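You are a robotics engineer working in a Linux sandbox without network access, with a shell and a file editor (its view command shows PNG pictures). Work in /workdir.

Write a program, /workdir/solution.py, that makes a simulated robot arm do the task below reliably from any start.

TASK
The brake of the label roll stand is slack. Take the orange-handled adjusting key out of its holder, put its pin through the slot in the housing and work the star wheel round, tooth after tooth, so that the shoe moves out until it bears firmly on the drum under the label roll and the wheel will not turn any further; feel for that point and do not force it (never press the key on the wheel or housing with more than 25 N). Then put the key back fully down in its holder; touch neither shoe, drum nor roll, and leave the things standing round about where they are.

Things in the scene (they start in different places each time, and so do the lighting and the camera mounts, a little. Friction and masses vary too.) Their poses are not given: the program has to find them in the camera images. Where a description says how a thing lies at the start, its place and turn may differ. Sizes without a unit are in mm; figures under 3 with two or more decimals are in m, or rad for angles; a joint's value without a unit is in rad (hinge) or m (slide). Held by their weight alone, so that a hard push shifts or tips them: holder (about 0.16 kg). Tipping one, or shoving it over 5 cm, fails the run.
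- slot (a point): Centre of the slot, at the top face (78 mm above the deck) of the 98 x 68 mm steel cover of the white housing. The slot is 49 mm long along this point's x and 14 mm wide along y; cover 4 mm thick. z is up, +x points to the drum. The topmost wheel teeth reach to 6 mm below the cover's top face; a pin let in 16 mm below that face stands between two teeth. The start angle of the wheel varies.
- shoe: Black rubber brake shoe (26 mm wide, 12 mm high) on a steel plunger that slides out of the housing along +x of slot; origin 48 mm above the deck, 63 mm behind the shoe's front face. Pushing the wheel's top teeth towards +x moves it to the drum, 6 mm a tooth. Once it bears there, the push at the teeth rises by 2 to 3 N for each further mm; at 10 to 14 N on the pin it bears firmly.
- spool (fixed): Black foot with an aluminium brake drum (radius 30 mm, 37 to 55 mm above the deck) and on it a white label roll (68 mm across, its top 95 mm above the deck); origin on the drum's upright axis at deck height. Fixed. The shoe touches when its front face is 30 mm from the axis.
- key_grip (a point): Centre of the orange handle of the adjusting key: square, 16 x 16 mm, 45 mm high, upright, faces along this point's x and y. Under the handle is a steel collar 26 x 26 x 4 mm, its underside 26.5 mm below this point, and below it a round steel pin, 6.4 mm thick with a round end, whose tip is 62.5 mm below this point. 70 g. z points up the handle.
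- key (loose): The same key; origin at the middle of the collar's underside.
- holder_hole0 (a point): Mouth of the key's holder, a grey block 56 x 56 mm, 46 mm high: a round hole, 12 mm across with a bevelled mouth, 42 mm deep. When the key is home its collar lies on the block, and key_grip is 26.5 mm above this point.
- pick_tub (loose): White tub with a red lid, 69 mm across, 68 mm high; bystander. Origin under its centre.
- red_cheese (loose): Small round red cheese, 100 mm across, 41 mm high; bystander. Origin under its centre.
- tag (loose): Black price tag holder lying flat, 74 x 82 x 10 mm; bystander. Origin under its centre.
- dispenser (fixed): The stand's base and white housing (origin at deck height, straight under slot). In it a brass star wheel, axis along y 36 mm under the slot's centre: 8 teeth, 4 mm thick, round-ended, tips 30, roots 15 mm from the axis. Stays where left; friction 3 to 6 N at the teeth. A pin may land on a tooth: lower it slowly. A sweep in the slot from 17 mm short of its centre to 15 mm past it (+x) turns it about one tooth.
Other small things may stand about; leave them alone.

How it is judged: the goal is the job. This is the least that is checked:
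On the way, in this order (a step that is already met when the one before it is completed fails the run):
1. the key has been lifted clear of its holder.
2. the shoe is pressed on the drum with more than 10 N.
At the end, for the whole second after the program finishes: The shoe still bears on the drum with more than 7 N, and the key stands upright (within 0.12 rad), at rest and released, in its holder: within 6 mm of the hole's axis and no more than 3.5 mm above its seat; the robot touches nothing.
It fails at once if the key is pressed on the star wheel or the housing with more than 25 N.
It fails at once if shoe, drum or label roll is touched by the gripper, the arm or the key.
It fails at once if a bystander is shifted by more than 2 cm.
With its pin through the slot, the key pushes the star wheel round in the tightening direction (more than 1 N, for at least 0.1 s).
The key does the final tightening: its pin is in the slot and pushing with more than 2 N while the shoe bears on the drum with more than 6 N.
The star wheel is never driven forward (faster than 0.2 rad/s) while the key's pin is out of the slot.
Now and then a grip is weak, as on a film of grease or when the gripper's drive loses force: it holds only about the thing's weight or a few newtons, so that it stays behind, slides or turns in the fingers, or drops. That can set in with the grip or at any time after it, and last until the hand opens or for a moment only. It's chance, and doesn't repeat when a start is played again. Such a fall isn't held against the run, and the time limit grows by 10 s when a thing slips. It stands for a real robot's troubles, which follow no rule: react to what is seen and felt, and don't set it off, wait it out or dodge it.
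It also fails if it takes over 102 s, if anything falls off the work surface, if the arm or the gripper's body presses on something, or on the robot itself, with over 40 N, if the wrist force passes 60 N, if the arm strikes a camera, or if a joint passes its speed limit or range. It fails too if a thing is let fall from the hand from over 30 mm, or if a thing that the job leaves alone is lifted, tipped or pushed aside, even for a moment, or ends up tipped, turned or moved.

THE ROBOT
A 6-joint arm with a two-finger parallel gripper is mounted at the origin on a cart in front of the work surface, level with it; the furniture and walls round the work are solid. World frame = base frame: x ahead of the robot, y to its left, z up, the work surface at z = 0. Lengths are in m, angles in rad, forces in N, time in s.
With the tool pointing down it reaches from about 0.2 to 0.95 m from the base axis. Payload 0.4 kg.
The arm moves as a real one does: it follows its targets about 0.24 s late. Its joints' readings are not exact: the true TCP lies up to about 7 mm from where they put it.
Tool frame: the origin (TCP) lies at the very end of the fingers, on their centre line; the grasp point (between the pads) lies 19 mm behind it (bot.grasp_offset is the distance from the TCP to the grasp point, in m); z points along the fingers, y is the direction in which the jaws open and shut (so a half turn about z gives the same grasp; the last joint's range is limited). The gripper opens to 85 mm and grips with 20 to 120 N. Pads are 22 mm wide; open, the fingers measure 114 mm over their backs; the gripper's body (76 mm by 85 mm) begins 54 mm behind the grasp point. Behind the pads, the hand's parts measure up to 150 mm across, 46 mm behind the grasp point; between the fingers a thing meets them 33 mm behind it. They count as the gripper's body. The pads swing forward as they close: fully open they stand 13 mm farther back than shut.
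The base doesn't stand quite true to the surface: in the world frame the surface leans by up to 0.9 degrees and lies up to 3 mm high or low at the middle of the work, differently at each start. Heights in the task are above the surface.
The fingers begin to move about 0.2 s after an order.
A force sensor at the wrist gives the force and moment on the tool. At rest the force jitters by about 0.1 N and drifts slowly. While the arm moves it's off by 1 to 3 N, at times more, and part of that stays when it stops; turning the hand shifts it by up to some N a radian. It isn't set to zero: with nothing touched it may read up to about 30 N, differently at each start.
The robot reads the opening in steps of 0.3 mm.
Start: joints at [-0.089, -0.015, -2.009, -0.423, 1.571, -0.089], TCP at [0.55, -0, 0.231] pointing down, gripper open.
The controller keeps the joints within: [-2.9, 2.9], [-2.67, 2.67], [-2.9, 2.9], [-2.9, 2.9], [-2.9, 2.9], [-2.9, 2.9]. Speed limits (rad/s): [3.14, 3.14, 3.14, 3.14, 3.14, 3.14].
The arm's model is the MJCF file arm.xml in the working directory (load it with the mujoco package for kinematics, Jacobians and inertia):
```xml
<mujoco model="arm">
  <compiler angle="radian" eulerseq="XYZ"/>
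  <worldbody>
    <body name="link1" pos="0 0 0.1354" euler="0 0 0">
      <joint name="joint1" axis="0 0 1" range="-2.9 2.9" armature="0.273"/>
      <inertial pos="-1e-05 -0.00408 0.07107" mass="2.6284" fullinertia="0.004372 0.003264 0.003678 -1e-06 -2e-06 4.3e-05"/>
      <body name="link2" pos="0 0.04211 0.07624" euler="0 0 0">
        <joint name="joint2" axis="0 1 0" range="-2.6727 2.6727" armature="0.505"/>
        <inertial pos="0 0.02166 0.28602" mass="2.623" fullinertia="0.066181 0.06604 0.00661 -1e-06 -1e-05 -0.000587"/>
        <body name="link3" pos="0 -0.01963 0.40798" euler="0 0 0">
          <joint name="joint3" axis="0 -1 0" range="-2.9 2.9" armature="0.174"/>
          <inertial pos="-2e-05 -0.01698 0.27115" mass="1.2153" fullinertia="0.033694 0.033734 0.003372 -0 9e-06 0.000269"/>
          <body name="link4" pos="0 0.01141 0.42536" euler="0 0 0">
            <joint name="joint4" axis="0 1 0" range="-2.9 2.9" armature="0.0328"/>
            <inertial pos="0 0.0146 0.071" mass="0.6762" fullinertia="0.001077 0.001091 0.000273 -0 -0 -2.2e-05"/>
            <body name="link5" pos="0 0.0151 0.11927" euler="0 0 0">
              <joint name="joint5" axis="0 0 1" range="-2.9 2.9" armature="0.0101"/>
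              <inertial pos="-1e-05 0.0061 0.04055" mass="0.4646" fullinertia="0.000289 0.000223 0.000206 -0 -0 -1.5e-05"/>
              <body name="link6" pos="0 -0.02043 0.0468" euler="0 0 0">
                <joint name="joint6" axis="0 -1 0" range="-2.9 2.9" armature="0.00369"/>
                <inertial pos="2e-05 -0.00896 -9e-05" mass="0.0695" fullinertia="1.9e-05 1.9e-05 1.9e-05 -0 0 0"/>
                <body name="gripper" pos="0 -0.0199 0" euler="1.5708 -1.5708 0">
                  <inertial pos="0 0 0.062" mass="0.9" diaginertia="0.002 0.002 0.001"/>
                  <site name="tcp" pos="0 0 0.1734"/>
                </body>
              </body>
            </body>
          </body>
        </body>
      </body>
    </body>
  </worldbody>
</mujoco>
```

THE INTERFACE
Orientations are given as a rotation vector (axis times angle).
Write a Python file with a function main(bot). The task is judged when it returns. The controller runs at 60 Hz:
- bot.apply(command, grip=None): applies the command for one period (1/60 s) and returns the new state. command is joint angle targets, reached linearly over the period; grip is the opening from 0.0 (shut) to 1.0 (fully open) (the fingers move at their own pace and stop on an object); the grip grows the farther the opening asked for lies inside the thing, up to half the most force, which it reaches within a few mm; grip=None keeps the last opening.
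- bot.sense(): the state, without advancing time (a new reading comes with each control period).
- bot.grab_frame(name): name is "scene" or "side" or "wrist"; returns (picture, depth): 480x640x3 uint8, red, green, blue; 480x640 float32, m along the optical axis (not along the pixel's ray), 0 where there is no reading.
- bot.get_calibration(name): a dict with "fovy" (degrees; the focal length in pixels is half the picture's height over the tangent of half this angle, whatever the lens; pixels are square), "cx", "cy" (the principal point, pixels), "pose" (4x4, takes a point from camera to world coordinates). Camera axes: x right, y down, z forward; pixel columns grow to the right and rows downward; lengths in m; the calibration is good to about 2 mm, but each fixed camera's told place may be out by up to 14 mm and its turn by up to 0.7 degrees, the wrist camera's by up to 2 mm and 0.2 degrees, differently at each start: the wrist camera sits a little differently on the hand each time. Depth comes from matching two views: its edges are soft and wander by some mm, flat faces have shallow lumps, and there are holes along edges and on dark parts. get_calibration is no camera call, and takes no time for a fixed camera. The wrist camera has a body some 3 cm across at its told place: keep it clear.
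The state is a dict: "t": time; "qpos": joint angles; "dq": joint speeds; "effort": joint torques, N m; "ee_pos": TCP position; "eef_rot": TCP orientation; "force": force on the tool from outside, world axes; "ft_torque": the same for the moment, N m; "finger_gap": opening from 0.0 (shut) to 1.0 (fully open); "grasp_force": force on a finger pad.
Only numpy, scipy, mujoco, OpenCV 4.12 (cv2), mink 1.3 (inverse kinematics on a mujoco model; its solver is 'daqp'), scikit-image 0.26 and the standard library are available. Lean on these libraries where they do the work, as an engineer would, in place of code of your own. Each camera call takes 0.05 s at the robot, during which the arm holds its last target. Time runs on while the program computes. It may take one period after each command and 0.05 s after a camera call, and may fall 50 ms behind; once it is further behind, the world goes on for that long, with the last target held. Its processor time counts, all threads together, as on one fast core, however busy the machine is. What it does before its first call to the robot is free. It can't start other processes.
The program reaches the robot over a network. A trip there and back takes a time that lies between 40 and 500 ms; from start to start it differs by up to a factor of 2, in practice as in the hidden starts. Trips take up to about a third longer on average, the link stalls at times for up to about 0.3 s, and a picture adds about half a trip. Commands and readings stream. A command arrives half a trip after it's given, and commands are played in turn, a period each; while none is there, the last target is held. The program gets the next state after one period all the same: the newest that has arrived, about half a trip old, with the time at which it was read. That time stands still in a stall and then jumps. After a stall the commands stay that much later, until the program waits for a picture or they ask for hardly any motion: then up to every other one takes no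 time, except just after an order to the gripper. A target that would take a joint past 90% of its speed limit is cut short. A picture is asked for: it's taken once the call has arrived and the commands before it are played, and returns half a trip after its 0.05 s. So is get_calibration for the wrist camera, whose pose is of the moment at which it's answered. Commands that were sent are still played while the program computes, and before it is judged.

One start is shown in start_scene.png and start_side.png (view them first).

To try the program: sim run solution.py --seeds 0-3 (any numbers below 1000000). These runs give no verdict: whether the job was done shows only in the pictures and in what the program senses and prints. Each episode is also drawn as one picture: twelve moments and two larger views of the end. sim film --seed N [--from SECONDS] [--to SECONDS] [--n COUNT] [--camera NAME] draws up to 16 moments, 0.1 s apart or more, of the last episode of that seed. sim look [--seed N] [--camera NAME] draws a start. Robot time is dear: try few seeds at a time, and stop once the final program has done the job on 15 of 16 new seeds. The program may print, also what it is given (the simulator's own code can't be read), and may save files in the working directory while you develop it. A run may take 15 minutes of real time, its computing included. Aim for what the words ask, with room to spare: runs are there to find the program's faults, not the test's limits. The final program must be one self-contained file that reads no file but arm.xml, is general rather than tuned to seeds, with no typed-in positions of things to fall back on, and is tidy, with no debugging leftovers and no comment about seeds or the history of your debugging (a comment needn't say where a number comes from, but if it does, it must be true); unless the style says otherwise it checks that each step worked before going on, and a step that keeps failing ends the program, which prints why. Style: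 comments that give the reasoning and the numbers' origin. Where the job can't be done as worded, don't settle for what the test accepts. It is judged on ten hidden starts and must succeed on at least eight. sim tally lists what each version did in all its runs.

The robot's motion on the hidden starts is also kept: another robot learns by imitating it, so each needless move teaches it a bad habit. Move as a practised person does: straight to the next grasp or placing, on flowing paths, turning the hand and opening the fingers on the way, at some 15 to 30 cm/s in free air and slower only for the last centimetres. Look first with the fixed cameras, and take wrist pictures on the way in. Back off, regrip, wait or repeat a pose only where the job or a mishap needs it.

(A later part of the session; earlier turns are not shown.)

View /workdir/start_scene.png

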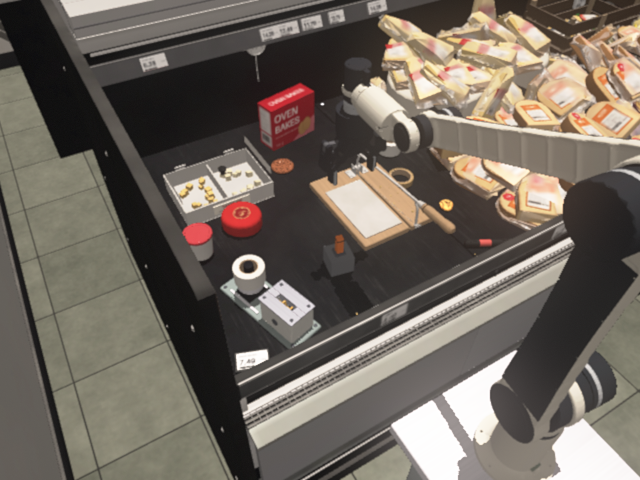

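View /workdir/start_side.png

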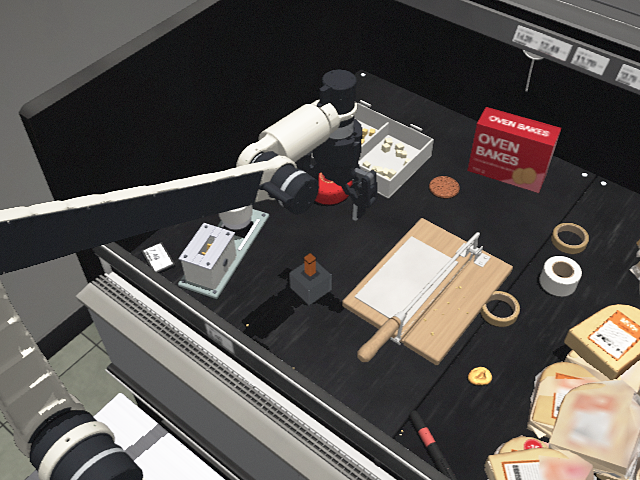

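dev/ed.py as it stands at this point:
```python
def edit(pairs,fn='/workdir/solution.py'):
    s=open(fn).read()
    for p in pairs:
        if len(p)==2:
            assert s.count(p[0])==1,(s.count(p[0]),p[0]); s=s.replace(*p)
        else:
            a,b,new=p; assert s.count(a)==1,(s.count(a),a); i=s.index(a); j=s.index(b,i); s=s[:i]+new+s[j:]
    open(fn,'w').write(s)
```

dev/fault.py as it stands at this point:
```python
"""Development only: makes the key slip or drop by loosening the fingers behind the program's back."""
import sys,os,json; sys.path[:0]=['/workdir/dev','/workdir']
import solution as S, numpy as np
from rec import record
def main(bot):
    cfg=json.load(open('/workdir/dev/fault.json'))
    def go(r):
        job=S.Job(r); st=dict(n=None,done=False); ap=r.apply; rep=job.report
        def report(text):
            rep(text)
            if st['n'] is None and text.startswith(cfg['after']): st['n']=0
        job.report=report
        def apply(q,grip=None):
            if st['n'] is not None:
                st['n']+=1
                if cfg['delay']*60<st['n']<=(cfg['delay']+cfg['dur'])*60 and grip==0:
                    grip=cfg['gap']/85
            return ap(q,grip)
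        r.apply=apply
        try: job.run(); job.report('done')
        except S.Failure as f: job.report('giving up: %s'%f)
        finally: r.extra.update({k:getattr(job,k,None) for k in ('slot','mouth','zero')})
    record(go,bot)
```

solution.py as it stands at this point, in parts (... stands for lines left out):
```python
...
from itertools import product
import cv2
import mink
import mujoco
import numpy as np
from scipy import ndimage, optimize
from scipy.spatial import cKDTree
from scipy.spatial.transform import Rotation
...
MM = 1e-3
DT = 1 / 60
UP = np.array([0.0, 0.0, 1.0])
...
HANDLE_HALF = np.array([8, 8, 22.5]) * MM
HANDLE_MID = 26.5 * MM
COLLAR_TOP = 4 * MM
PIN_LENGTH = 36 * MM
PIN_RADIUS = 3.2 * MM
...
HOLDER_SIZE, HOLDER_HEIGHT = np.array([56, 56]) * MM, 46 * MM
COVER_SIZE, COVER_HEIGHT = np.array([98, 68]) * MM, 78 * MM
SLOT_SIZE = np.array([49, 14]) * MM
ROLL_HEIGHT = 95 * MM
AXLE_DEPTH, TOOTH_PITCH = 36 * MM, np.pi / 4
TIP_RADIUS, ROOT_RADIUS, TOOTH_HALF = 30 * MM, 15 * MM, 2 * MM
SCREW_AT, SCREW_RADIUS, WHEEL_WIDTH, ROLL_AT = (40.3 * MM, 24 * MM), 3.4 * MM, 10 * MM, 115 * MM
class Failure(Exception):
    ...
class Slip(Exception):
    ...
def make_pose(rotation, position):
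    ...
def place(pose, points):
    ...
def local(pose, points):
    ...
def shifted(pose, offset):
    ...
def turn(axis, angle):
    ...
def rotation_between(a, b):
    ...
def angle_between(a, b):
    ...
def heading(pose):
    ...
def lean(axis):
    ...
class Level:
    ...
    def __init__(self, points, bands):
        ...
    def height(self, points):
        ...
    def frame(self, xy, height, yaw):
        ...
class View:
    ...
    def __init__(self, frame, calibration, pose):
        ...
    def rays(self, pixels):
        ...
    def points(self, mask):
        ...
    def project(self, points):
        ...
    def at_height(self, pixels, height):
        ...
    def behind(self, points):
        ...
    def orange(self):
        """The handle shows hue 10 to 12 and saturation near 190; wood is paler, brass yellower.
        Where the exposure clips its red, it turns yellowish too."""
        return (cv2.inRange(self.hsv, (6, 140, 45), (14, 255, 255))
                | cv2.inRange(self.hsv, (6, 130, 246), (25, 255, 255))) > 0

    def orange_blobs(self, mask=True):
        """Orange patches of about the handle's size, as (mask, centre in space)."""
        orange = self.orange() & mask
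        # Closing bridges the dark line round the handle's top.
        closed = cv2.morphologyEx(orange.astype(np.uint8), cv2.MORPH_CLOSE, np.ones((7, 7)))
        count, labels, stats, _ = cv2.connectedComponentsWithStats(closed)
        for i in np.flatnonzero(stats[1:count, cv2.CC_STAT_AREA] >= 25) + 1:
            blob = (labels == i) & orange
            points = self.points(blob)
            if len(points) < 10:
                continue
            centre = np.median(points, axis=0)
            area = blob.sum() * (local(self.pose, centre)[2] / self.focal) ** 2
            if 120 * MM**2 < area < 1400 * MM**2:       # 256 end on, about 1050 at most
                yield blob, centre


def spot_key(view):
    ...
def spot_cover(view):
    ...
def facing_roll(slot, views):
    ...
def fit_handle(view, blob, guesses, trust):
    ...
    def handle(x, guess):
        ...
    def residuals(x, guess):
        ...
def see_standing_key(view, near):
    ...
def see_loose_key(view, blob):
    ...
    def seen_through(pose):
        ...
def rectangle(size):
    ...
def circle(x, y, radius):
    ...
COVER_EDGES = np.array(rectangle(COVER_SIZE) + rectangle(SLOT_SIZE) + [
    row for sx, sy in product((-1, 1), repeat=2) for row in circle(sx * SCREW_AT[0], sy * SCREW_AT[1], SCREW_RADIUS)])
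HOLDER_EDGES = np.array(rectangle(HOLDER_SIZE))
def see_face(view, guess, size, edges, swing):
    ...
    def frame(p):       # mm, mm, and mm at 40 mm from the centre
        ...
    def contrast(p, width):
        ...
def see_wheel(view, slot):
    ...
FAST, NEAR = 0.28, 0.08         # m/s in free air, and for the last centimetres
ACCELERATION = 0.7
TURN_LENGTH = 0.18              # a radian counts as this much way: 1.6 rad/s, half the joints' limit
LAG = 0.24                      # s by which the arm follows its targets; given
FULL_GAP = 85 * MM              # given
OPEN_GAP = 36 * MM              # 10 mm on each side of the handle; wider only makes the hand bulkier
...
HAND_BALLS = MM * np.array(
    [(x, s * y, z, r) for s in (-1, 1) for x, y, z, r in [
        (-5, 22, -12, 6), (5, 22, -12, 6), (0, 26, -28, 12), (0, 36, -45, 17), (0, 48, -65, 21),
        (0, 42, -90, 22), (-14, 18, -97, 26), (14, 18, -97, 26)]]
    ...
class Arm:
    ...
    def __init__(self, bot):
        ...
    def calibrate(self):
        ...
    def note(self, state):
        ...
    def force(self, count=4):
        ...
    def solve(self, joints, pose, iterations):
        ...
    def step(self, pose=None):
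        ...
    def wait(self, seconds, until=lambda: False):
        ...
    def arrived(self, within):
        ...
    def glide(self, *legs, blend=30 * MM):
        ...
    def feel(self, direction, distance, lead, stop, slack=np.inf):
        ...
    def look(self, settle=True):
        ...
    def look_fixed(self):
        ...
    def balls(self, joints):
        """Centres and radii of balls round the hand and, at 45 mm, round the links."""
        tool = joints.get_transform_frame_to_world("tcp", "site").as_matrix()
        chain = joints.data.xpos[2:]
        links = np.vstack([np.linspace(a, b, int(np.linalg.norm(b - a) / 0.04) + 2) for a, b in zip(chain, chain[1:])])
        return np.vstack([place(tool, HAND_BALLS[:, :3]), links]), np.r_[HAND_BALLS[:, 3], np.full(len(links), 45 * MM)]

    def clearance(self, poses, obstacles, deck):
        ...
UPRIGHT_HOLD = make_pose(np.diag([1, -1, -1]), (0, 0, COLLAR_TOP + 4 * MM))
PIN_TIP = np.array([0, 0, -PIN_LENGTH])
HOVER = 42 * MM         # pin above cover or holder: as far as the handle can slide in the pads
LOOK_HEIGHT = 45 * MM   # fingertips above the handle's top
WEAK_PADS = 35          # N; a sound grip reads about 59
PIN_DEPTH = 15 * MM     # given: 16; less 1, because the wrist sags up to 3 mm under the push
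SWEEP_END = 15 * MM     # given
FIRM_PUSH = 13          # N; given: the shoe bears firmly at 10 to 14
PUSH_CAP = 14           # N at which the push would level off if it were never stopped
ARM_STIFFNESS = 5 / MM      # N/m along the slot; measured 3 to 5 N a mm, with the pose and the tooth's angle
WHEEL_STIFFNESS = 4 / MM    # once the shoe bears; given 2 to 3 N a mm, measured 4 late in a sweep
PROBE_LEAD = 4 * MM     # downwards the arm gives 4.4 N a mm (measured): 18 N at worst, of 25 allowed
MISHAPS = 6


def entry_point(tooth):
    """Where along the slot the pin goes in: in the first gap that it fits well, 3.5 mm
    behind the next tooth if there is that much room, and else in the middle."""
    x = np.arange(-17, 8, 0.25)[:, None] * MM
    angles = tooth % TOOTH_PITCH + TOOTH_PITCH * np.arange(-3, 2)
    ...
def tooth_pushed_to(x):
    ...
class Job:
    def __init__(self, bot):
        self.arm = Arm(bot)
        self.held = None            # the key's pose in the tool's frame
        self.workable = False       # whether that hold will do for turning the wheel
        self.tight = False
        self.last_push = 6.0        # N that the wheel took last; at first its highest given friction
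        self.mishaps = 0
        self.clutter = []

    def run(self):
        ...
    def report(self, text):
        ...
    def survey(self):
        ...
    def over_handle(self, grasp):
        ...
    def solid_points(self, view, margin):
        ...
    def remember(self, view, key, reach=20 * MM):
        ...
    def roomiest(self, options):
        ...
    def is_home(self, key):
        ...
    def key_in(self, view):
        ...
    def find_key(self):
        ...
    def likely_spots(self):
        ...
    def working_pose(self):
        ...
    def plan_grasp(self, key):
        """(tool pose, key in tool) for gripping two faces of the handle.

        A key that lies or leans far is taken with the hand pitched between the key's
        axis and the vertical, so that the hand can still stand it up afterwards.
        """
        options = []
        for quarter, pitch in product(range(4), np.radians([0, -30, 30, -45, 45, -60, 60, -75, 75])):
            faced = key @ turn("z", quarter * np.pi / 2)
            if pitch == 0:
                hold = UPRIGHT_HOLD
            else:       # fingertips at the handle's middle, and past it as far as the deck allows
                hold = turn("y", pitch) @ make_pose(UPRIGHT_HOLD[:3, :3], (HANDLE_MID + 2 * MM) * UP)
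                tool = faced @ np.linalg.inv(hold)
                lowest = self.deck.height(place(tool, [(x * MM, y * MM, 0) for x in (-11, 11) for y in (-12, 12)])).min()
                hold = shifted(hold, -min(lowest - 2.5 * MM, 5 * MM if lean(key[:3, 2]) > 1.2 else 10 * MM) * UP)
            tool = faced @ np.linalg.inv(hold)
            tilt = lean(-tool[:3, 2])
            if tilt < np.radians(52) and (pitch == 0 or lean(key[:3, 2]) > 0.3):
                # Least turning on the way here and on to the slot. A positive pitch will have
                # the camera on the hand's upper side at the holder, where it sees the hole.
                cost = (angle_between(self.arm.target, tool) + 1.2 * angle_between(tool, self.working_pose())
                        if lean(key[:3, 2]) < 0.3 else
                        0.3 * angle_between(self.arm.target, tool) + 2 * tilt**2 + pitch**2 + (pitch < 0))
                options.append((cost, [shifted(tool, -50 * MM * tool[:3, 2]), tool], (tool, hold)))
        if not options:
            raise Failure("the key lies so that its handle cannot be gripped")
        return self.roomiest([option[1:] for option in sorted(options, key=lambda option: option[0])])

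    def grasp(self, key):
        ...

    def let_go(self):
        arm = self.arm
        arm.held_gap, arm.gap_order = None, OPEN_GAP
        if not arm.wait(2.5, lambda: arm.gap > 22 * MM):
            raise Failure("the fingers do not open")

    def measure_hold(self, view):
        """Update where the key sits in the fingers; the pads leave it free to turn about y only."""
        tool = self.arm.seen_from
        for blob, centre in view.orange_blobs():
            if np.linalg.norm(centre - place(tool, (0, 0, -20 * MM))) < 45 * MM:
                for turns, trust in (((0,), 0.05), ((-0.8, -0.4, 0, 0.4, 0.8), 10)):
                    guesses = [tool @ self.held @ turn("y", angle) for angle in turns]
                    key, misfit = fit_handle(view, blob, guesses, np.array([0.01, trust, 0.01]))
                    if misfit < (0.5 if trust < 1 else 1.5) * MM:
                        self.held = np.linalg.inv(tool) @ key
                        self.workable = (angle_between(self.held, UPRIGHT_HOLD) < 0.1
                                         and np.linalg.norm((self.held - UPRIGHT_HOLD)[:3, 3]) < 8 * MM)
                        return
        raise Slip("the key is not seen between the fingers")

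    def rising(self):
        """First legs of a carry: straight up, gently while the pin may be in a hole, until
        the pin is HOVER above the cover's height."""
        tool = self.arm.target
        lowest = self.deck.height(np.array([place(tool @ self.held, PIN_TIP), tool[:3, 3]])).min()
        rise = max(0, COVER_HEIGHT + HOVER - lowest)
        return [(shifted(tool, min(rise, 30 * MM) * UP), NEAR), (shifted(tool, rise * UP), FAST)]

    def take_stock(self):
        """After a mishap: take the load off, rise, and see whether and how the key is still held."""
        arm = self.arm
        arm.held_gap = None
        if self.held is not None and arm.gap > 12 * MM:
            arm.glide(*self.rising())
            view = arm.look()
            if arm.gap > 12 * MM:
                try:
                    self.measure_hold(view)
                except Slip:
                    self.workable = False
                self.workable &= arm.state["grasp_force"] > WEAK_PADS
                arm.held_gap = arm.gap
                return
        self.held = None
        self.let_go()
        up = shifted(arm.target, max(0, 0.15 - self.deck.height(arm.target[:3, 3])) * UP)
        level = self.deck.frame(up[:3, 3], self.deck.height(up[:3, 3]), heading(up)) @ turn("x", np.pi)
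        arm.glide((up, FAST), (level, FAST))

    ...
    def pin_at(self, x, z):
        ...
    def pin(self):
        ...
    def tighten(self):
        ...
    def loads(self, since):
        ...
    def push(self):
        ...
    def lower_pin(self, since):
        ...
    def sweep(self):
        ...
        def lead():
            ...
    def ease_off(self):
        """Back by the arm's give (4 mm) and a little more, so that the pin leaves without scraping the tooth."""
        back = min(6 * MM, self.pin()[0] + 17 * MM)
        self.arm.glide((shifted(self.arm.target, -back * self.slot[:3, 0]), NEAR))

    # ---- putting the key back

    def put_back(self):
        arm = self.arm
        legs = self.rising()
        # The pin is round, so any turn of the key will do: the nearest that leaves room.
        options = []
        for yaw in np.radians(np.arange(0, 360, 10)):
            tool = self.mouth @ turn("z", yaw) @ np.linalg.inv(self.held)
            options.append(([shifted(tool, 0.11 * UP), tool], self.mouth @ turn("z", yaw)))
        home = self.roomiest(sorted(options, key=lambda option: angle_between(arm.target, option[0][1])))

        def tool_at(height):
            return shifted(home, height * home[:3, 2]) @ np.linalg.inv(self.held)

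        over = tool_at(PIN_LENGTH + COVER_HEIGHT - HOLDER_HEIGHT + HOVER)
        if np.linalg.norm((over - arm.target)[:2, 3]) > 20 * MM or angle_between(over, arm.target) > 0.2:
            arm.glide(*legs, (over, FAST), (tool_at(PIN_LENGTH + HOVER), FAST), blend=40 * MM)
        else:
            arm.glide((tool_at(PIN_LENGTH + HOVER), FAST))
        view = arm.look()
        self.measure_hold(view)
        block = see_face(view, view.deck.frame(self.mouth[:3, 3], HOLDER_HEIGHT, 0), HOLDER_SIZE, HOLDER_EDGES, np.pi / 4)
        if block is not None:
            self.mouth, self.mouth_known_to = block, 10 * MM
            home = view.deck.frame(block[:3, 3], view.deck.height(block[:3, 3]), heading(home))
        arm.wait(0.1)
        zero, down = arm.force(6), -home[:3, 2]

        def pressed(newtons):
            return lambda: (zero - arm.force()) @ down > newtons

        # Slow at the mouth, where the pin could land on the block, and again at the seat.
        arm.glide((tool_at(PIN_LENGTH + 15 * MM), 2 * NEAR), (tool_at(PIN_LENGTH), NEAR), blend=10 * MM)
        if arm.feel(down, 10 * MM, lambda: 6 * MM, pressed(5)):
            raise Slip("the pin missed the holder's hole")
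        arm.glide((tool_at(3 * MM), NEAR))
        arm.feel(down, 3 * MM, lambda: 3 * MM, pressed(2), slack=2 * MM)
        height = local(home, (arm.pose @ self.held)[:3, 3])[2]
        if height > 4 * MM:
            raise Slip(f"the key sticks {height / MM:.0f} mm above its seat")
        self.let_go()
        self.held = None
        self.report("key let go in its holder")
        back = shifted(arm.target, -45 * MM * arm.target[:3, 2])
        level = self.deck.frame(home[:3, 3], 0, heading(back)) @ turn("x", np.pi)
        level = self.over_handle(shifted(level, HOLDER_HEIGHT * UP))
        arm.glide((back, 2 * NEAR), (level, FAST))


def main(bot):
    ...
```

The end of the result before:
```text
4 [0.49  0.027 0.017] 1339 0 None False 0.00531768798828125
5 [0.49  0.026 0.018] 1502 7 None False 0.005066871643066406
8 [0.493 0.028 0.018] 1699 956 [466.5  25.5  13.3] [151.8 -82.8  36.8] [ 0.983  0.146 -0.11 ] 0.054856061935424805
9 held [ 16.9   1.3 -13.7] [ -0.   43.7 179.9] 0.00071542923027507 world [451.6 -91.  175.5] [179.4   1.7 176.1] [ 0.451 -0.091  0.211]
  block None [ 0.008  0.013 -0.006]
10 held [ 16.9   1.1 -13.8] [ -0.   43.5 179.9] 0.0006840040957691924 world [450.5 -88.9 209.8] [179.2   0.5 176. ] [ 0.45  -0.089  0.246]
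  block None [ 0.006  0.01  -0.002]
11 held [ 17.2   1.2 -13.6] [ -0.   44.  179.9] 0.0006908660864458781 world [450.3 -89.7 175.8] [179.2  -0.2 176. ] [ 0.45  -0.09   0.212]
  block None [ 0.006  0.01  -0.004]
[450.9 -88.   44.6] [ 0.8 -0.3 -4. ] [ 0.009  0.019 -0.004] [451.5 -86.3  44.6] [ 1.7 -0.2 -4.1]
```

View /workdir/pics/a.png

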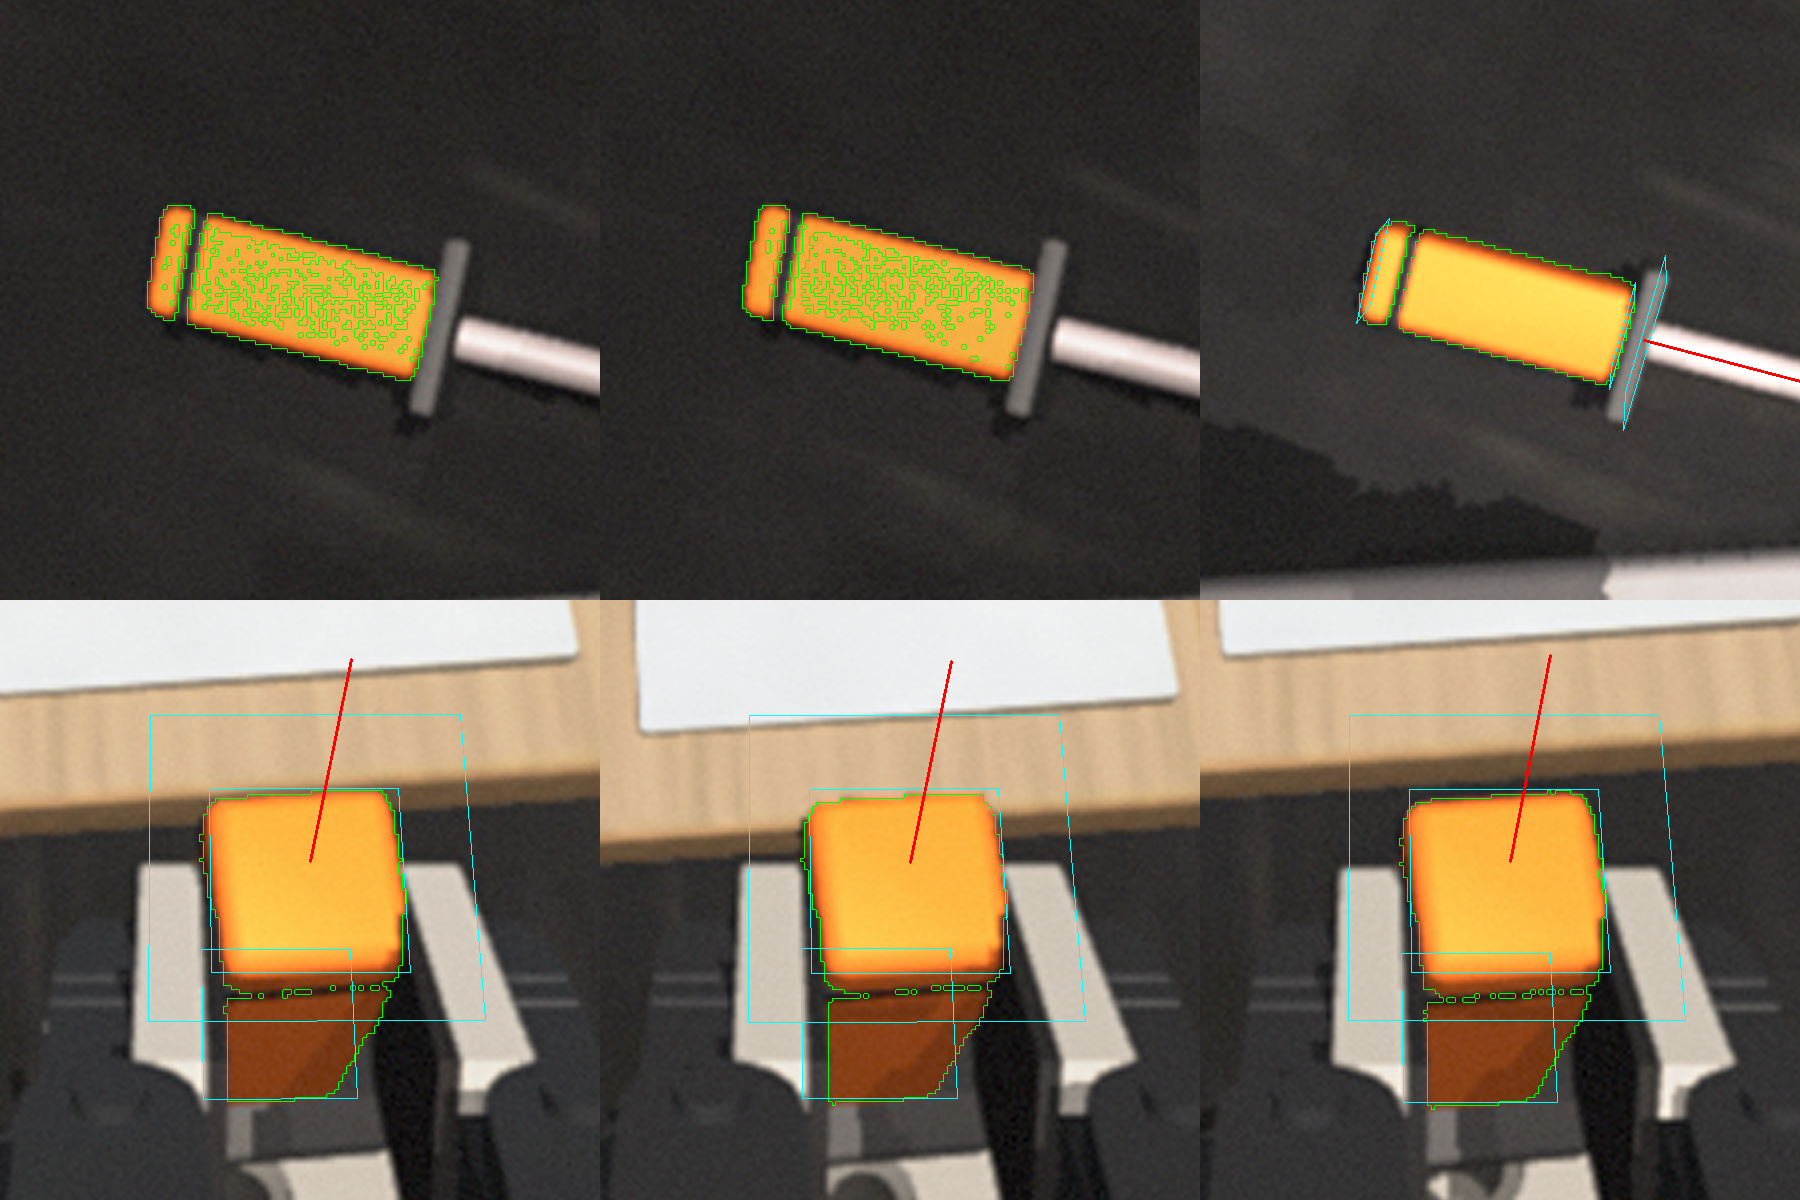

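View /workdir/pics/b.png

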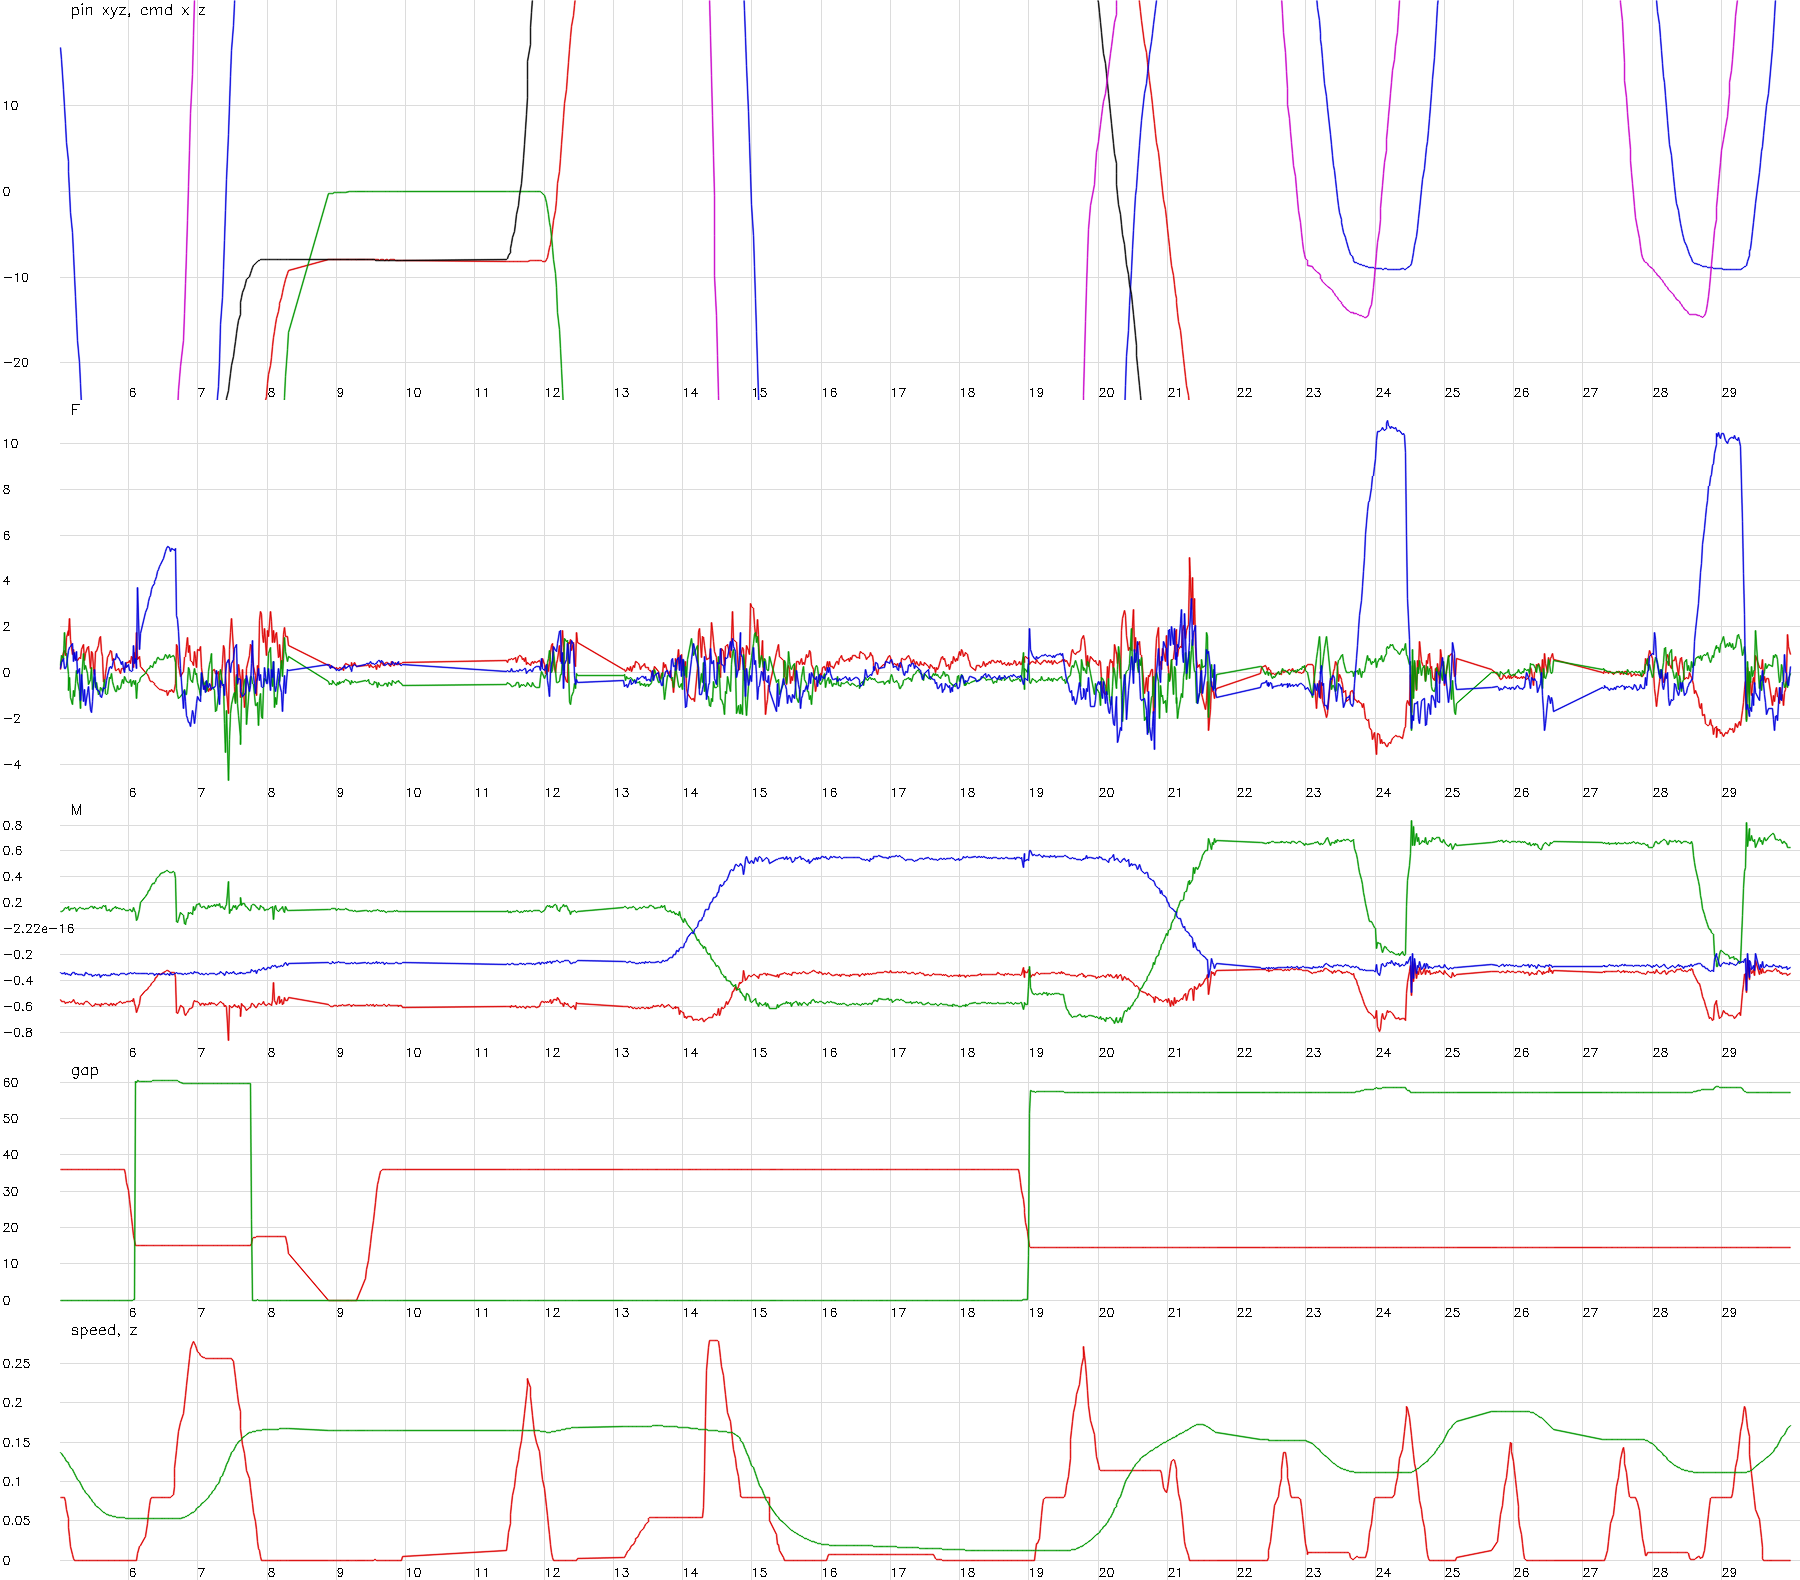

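```bash
cd /workdir; python - <<'E'
import sys; sys.path.insert(0,'dev')
from ed import edit
edit([
("(6, 130, 246), (25, 255, 255)","(6, 140, 210), (25, 255, 255)"),
("Where the exposure clips its red, it turns yellowish too.","Where it is exposed so brightly that its red flattens off, it turns yellowish too."),
("            blob = (labels == i) & orange\n","            blob = labels == i\n"),
("        orange = self.orange() & mask\n",""),
("cv2.morphologyEx(orange.astype(np.uint8), cv2.MORPH_CLOSE","cv2.morphologyEx(np.uint8(self.orange() & mask), cv2.MORPH_CLOSE"),
("round the hand and, at 45 mm, round the links.","round the hand and, generously, round the links."),
("np.full(len(links), 45 * MM)","np.full(len(links), 60 * MM)"),
("A positive pitch will have","A negative pitch will have"),
("pitch**2 + (pitch < 0))","pitch**2 + (pitch > 0))"),
("np.radians([0, -30, 30, -45, 45, -60, 60, -75, 75])","np.radians([0, 30, 45, -30, -45, -60, -75])"),
("    def measure_hold","    def take_stock",'''    def measure_hold(self, view):
        """Update where the key sits in the fingers.

        The pads hardly let it turn except about y, so it is first tried as it was, and
        only if that fits badly with any such turn.
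        """
        tool = self.arm.seen_from
        attempts = [((0,), (0.01, 0.05, 0.01), 0.5 * MM), ((-0.6, -0.3, 0, 0.3, 0.6), (0.05, 10, 0.2), 1.5 * MM)]
        for blob, centre in view.orange_blobs():
            if np.linalg.norm(centre - place(tool, (0, 0, -20 * MM))) > 45 * MM:
                continue
            for turns, trust, allowed in attempts:
                key, misfit = fit_handle(view, blob, [tool @ self.held @ turn("y", a) for a in turns], np.array(trust))
                if misfit < allowed:
                    self.held = np.linalg.inv(tool) @ key
                    self.workable = (angle_between(self.held, UPRIGHT_HOLD) < 0.1
                                     and np.linalg.norm((self.held - UPRIGHT_HOLD)[:3, 3]) < 8 * MM)
                    return
        raise Slip("the key is not seen between the fingers")

    def pitched(self):
        return angle_between(self.held, UPRIGHT_HOLD) > 0.3

    def carry_height(self):
        """Of the pin's tip. A key picked up from elsewhere may have taller things to pass."""
        return 0.16 if self.pitched() else COVER_HEIGHT + HOVER

    def rising(self):
        """First legs of a carry: straight up, gently while the pin may be in a hole."""
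        tool = self.arm.target
        lowest = self.deck.height(np.array([place(tool @ self.held, PIN_TIP), tool[:3, 3]])).min()
        rise = max(0, self.carry_height() - lowest)
        return [(shifted(tool, min(rise, 30 * MM) * UP), NEAR), (shifted(tool, rise * UP), FAST)]

'''),
("    def put_back(self):","        # Slow at the mouth",'''    def over_holder(self, home, height):
        """The tool pose that has the key upright and its pin's tip `height` above the mouth."""
        return shifted(home, (PIN_LENGTH + height) * home[:3, 2]) @ np.linalg.inv(self.held)

    def viewing(self, home):
        """The pose from which to check key and hole before the one goes into the other."""
        if not self.pitched():
            return self.over_holder(home, HOVER)
        # A pitched hand would hide the holder: stand off until it shows past the fingertips.
        tool = self.over_holder(home, self.carry_height() - HOLDER_HEIGHT)
        eye = place(tool, self.arm.mount[:3, 3])
        ray = place(tool, (0, 0, 0.09)) - eye
        return shifted(tool, home[:3, 3] - eye - ray * (home[2, 3] - eye[2]) / ray[2])

    def put_back(self):
        arm = self.arm
        # The pin is round, so any turn of the key will do: the nearest that leaves room.
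        homes = [self.mouth @ turn("z", yaw) for yaw in np.radians(np.arange(0, 360, 10))]
        homes.sort(key=lambda home: angle_between(arm.target @ self.held, home))
        home = self.roomiest([([self.viewing(home), self.over_holder(home, -PIN_LENGTH)], home) for home in homes])
        viewing = self.viewing(home)
        legs = [(viewing, FAST)]
        if np.linalg.norm((viewing - arm.target)[:2, 3]) > 20 * MM or angle_between(viewing, arm.target) > 0.2:
            above = shifted(viewing, 0 if self.pitched() else (COVER_HEIGHT - HOLDER_HEIGHT) * UP)
            legs = self.rising() + [(above, FAST)] + legs
        arm.glide(*legs, blend=40 * MM)

        view = arm.look()
        self.measure_hold(view)
        block = see_face(view, view.deck.frame(self.mouth[:3, 3], HOLDER_HEIGHT, 0), HOLDER_SIZE, HOLDER_EDGES, np.pi / 4)
        if block is not None:
            self.mouth, self.mouth_known_to = block, 10 * MM
            home = view.deck.frame(block[:3, 3], view.deck.height(block[:3, 3]), heading(home))
        if self.misses:     # the same look would lead to the same miss: try a bevel's width aside
            home = shifted(home, home[:3, :3] @ AIM_ASIDE[(self.misses - 1) % len(AIM_ASIDE)])
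        arm.wait(0.1)
        zero, down = arm.force(6), -home[:3, 2]

        def pressed(newtons):
            return lambda: (zero - arm.force()) @ down > newtons

'''),
("        # Slow at the mouth","        height = local(home",'''        # Slow at the mouth, where the pin could land on the block, and again at the seat.
        start = local(home, place(arm.target @ self.held, PIN_TIP))[2]
        arm.glide((self.over_holder(home, max(start - 20 * MM, 15 * MM)), FAST),
                  (self.over_holder(home, 15 * MM), 2 * NEAR), (self.over_holder(home, 0), NEAR), blend=10 * MM)
        if arm.feel(down, 10 * MM, lambda: 6 * MM, pressed(6)):
            self.misses += 1
            raise Slip("the pin missed the holder's hole")
        self.misses = 0
        arm.glide((self.over_holder(home, 3 * MM - PIN_LENGTH), NEAR))
        arm.feel(down, 3 * MM, lambda: 3 * MM, pressed(2), slack=2 * MM)
'''),
("        self.mishaps = 0\n","        self.mishaps = 0\n        self.misses = 0             # of the holder's hole, in a row\n"),
("MISHAPS = 6\n","AIM_ASIDE = np.array([(4, 0, 0), (-4, 0, 0), (0, 4, 0), (0, -4, 0)]) * MM\nMISHAPS = 6\n"),
])
E
sim run dev/fault.py --seeds 5,6
```

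```text
seed 5: ran (44.77 s, 0.95 s of it while the program computed)
  peaks (forces smoothed over 0.04 s; joint_speed as a share of its limit): {'wrist_N': 15.22, 'joint_speed': 0.37}
  printed:
      6.9 s  key gripped
      8.0 s  mishap: the fingers went from 15 to 9 mm
     13.2 s  key gripped
     22.7 s  one tooth on, at 4.6 N
     29.0 s  one tooth on, at 5.6 N
     35.2 s  the shoe bears firmly, with 13.0 N on the pin
     41.6 s  key let go in its holder
     43.1 s  done
    tag 4811
seed 6: ran (11.43 s, 0.65 s of it while the program computed)
  peaks (forces smoothed over 0.04 s; joint_speed as a share of its limit): {'wrist_N': 3.12, 'joint_speed': 0.4}
  printed:
      5.1 s  key gripped
      7.1 s  mishap: the fingers went from 15 to 7 mm
     10.0 s  giving up: there is no room for the hand
    tag 6134
seed 5 drawn, picture: /workdir/pics/film_13_5.png
seed 6 drawn, picture: /workdir/pics/film_13_6.png
2 run
```

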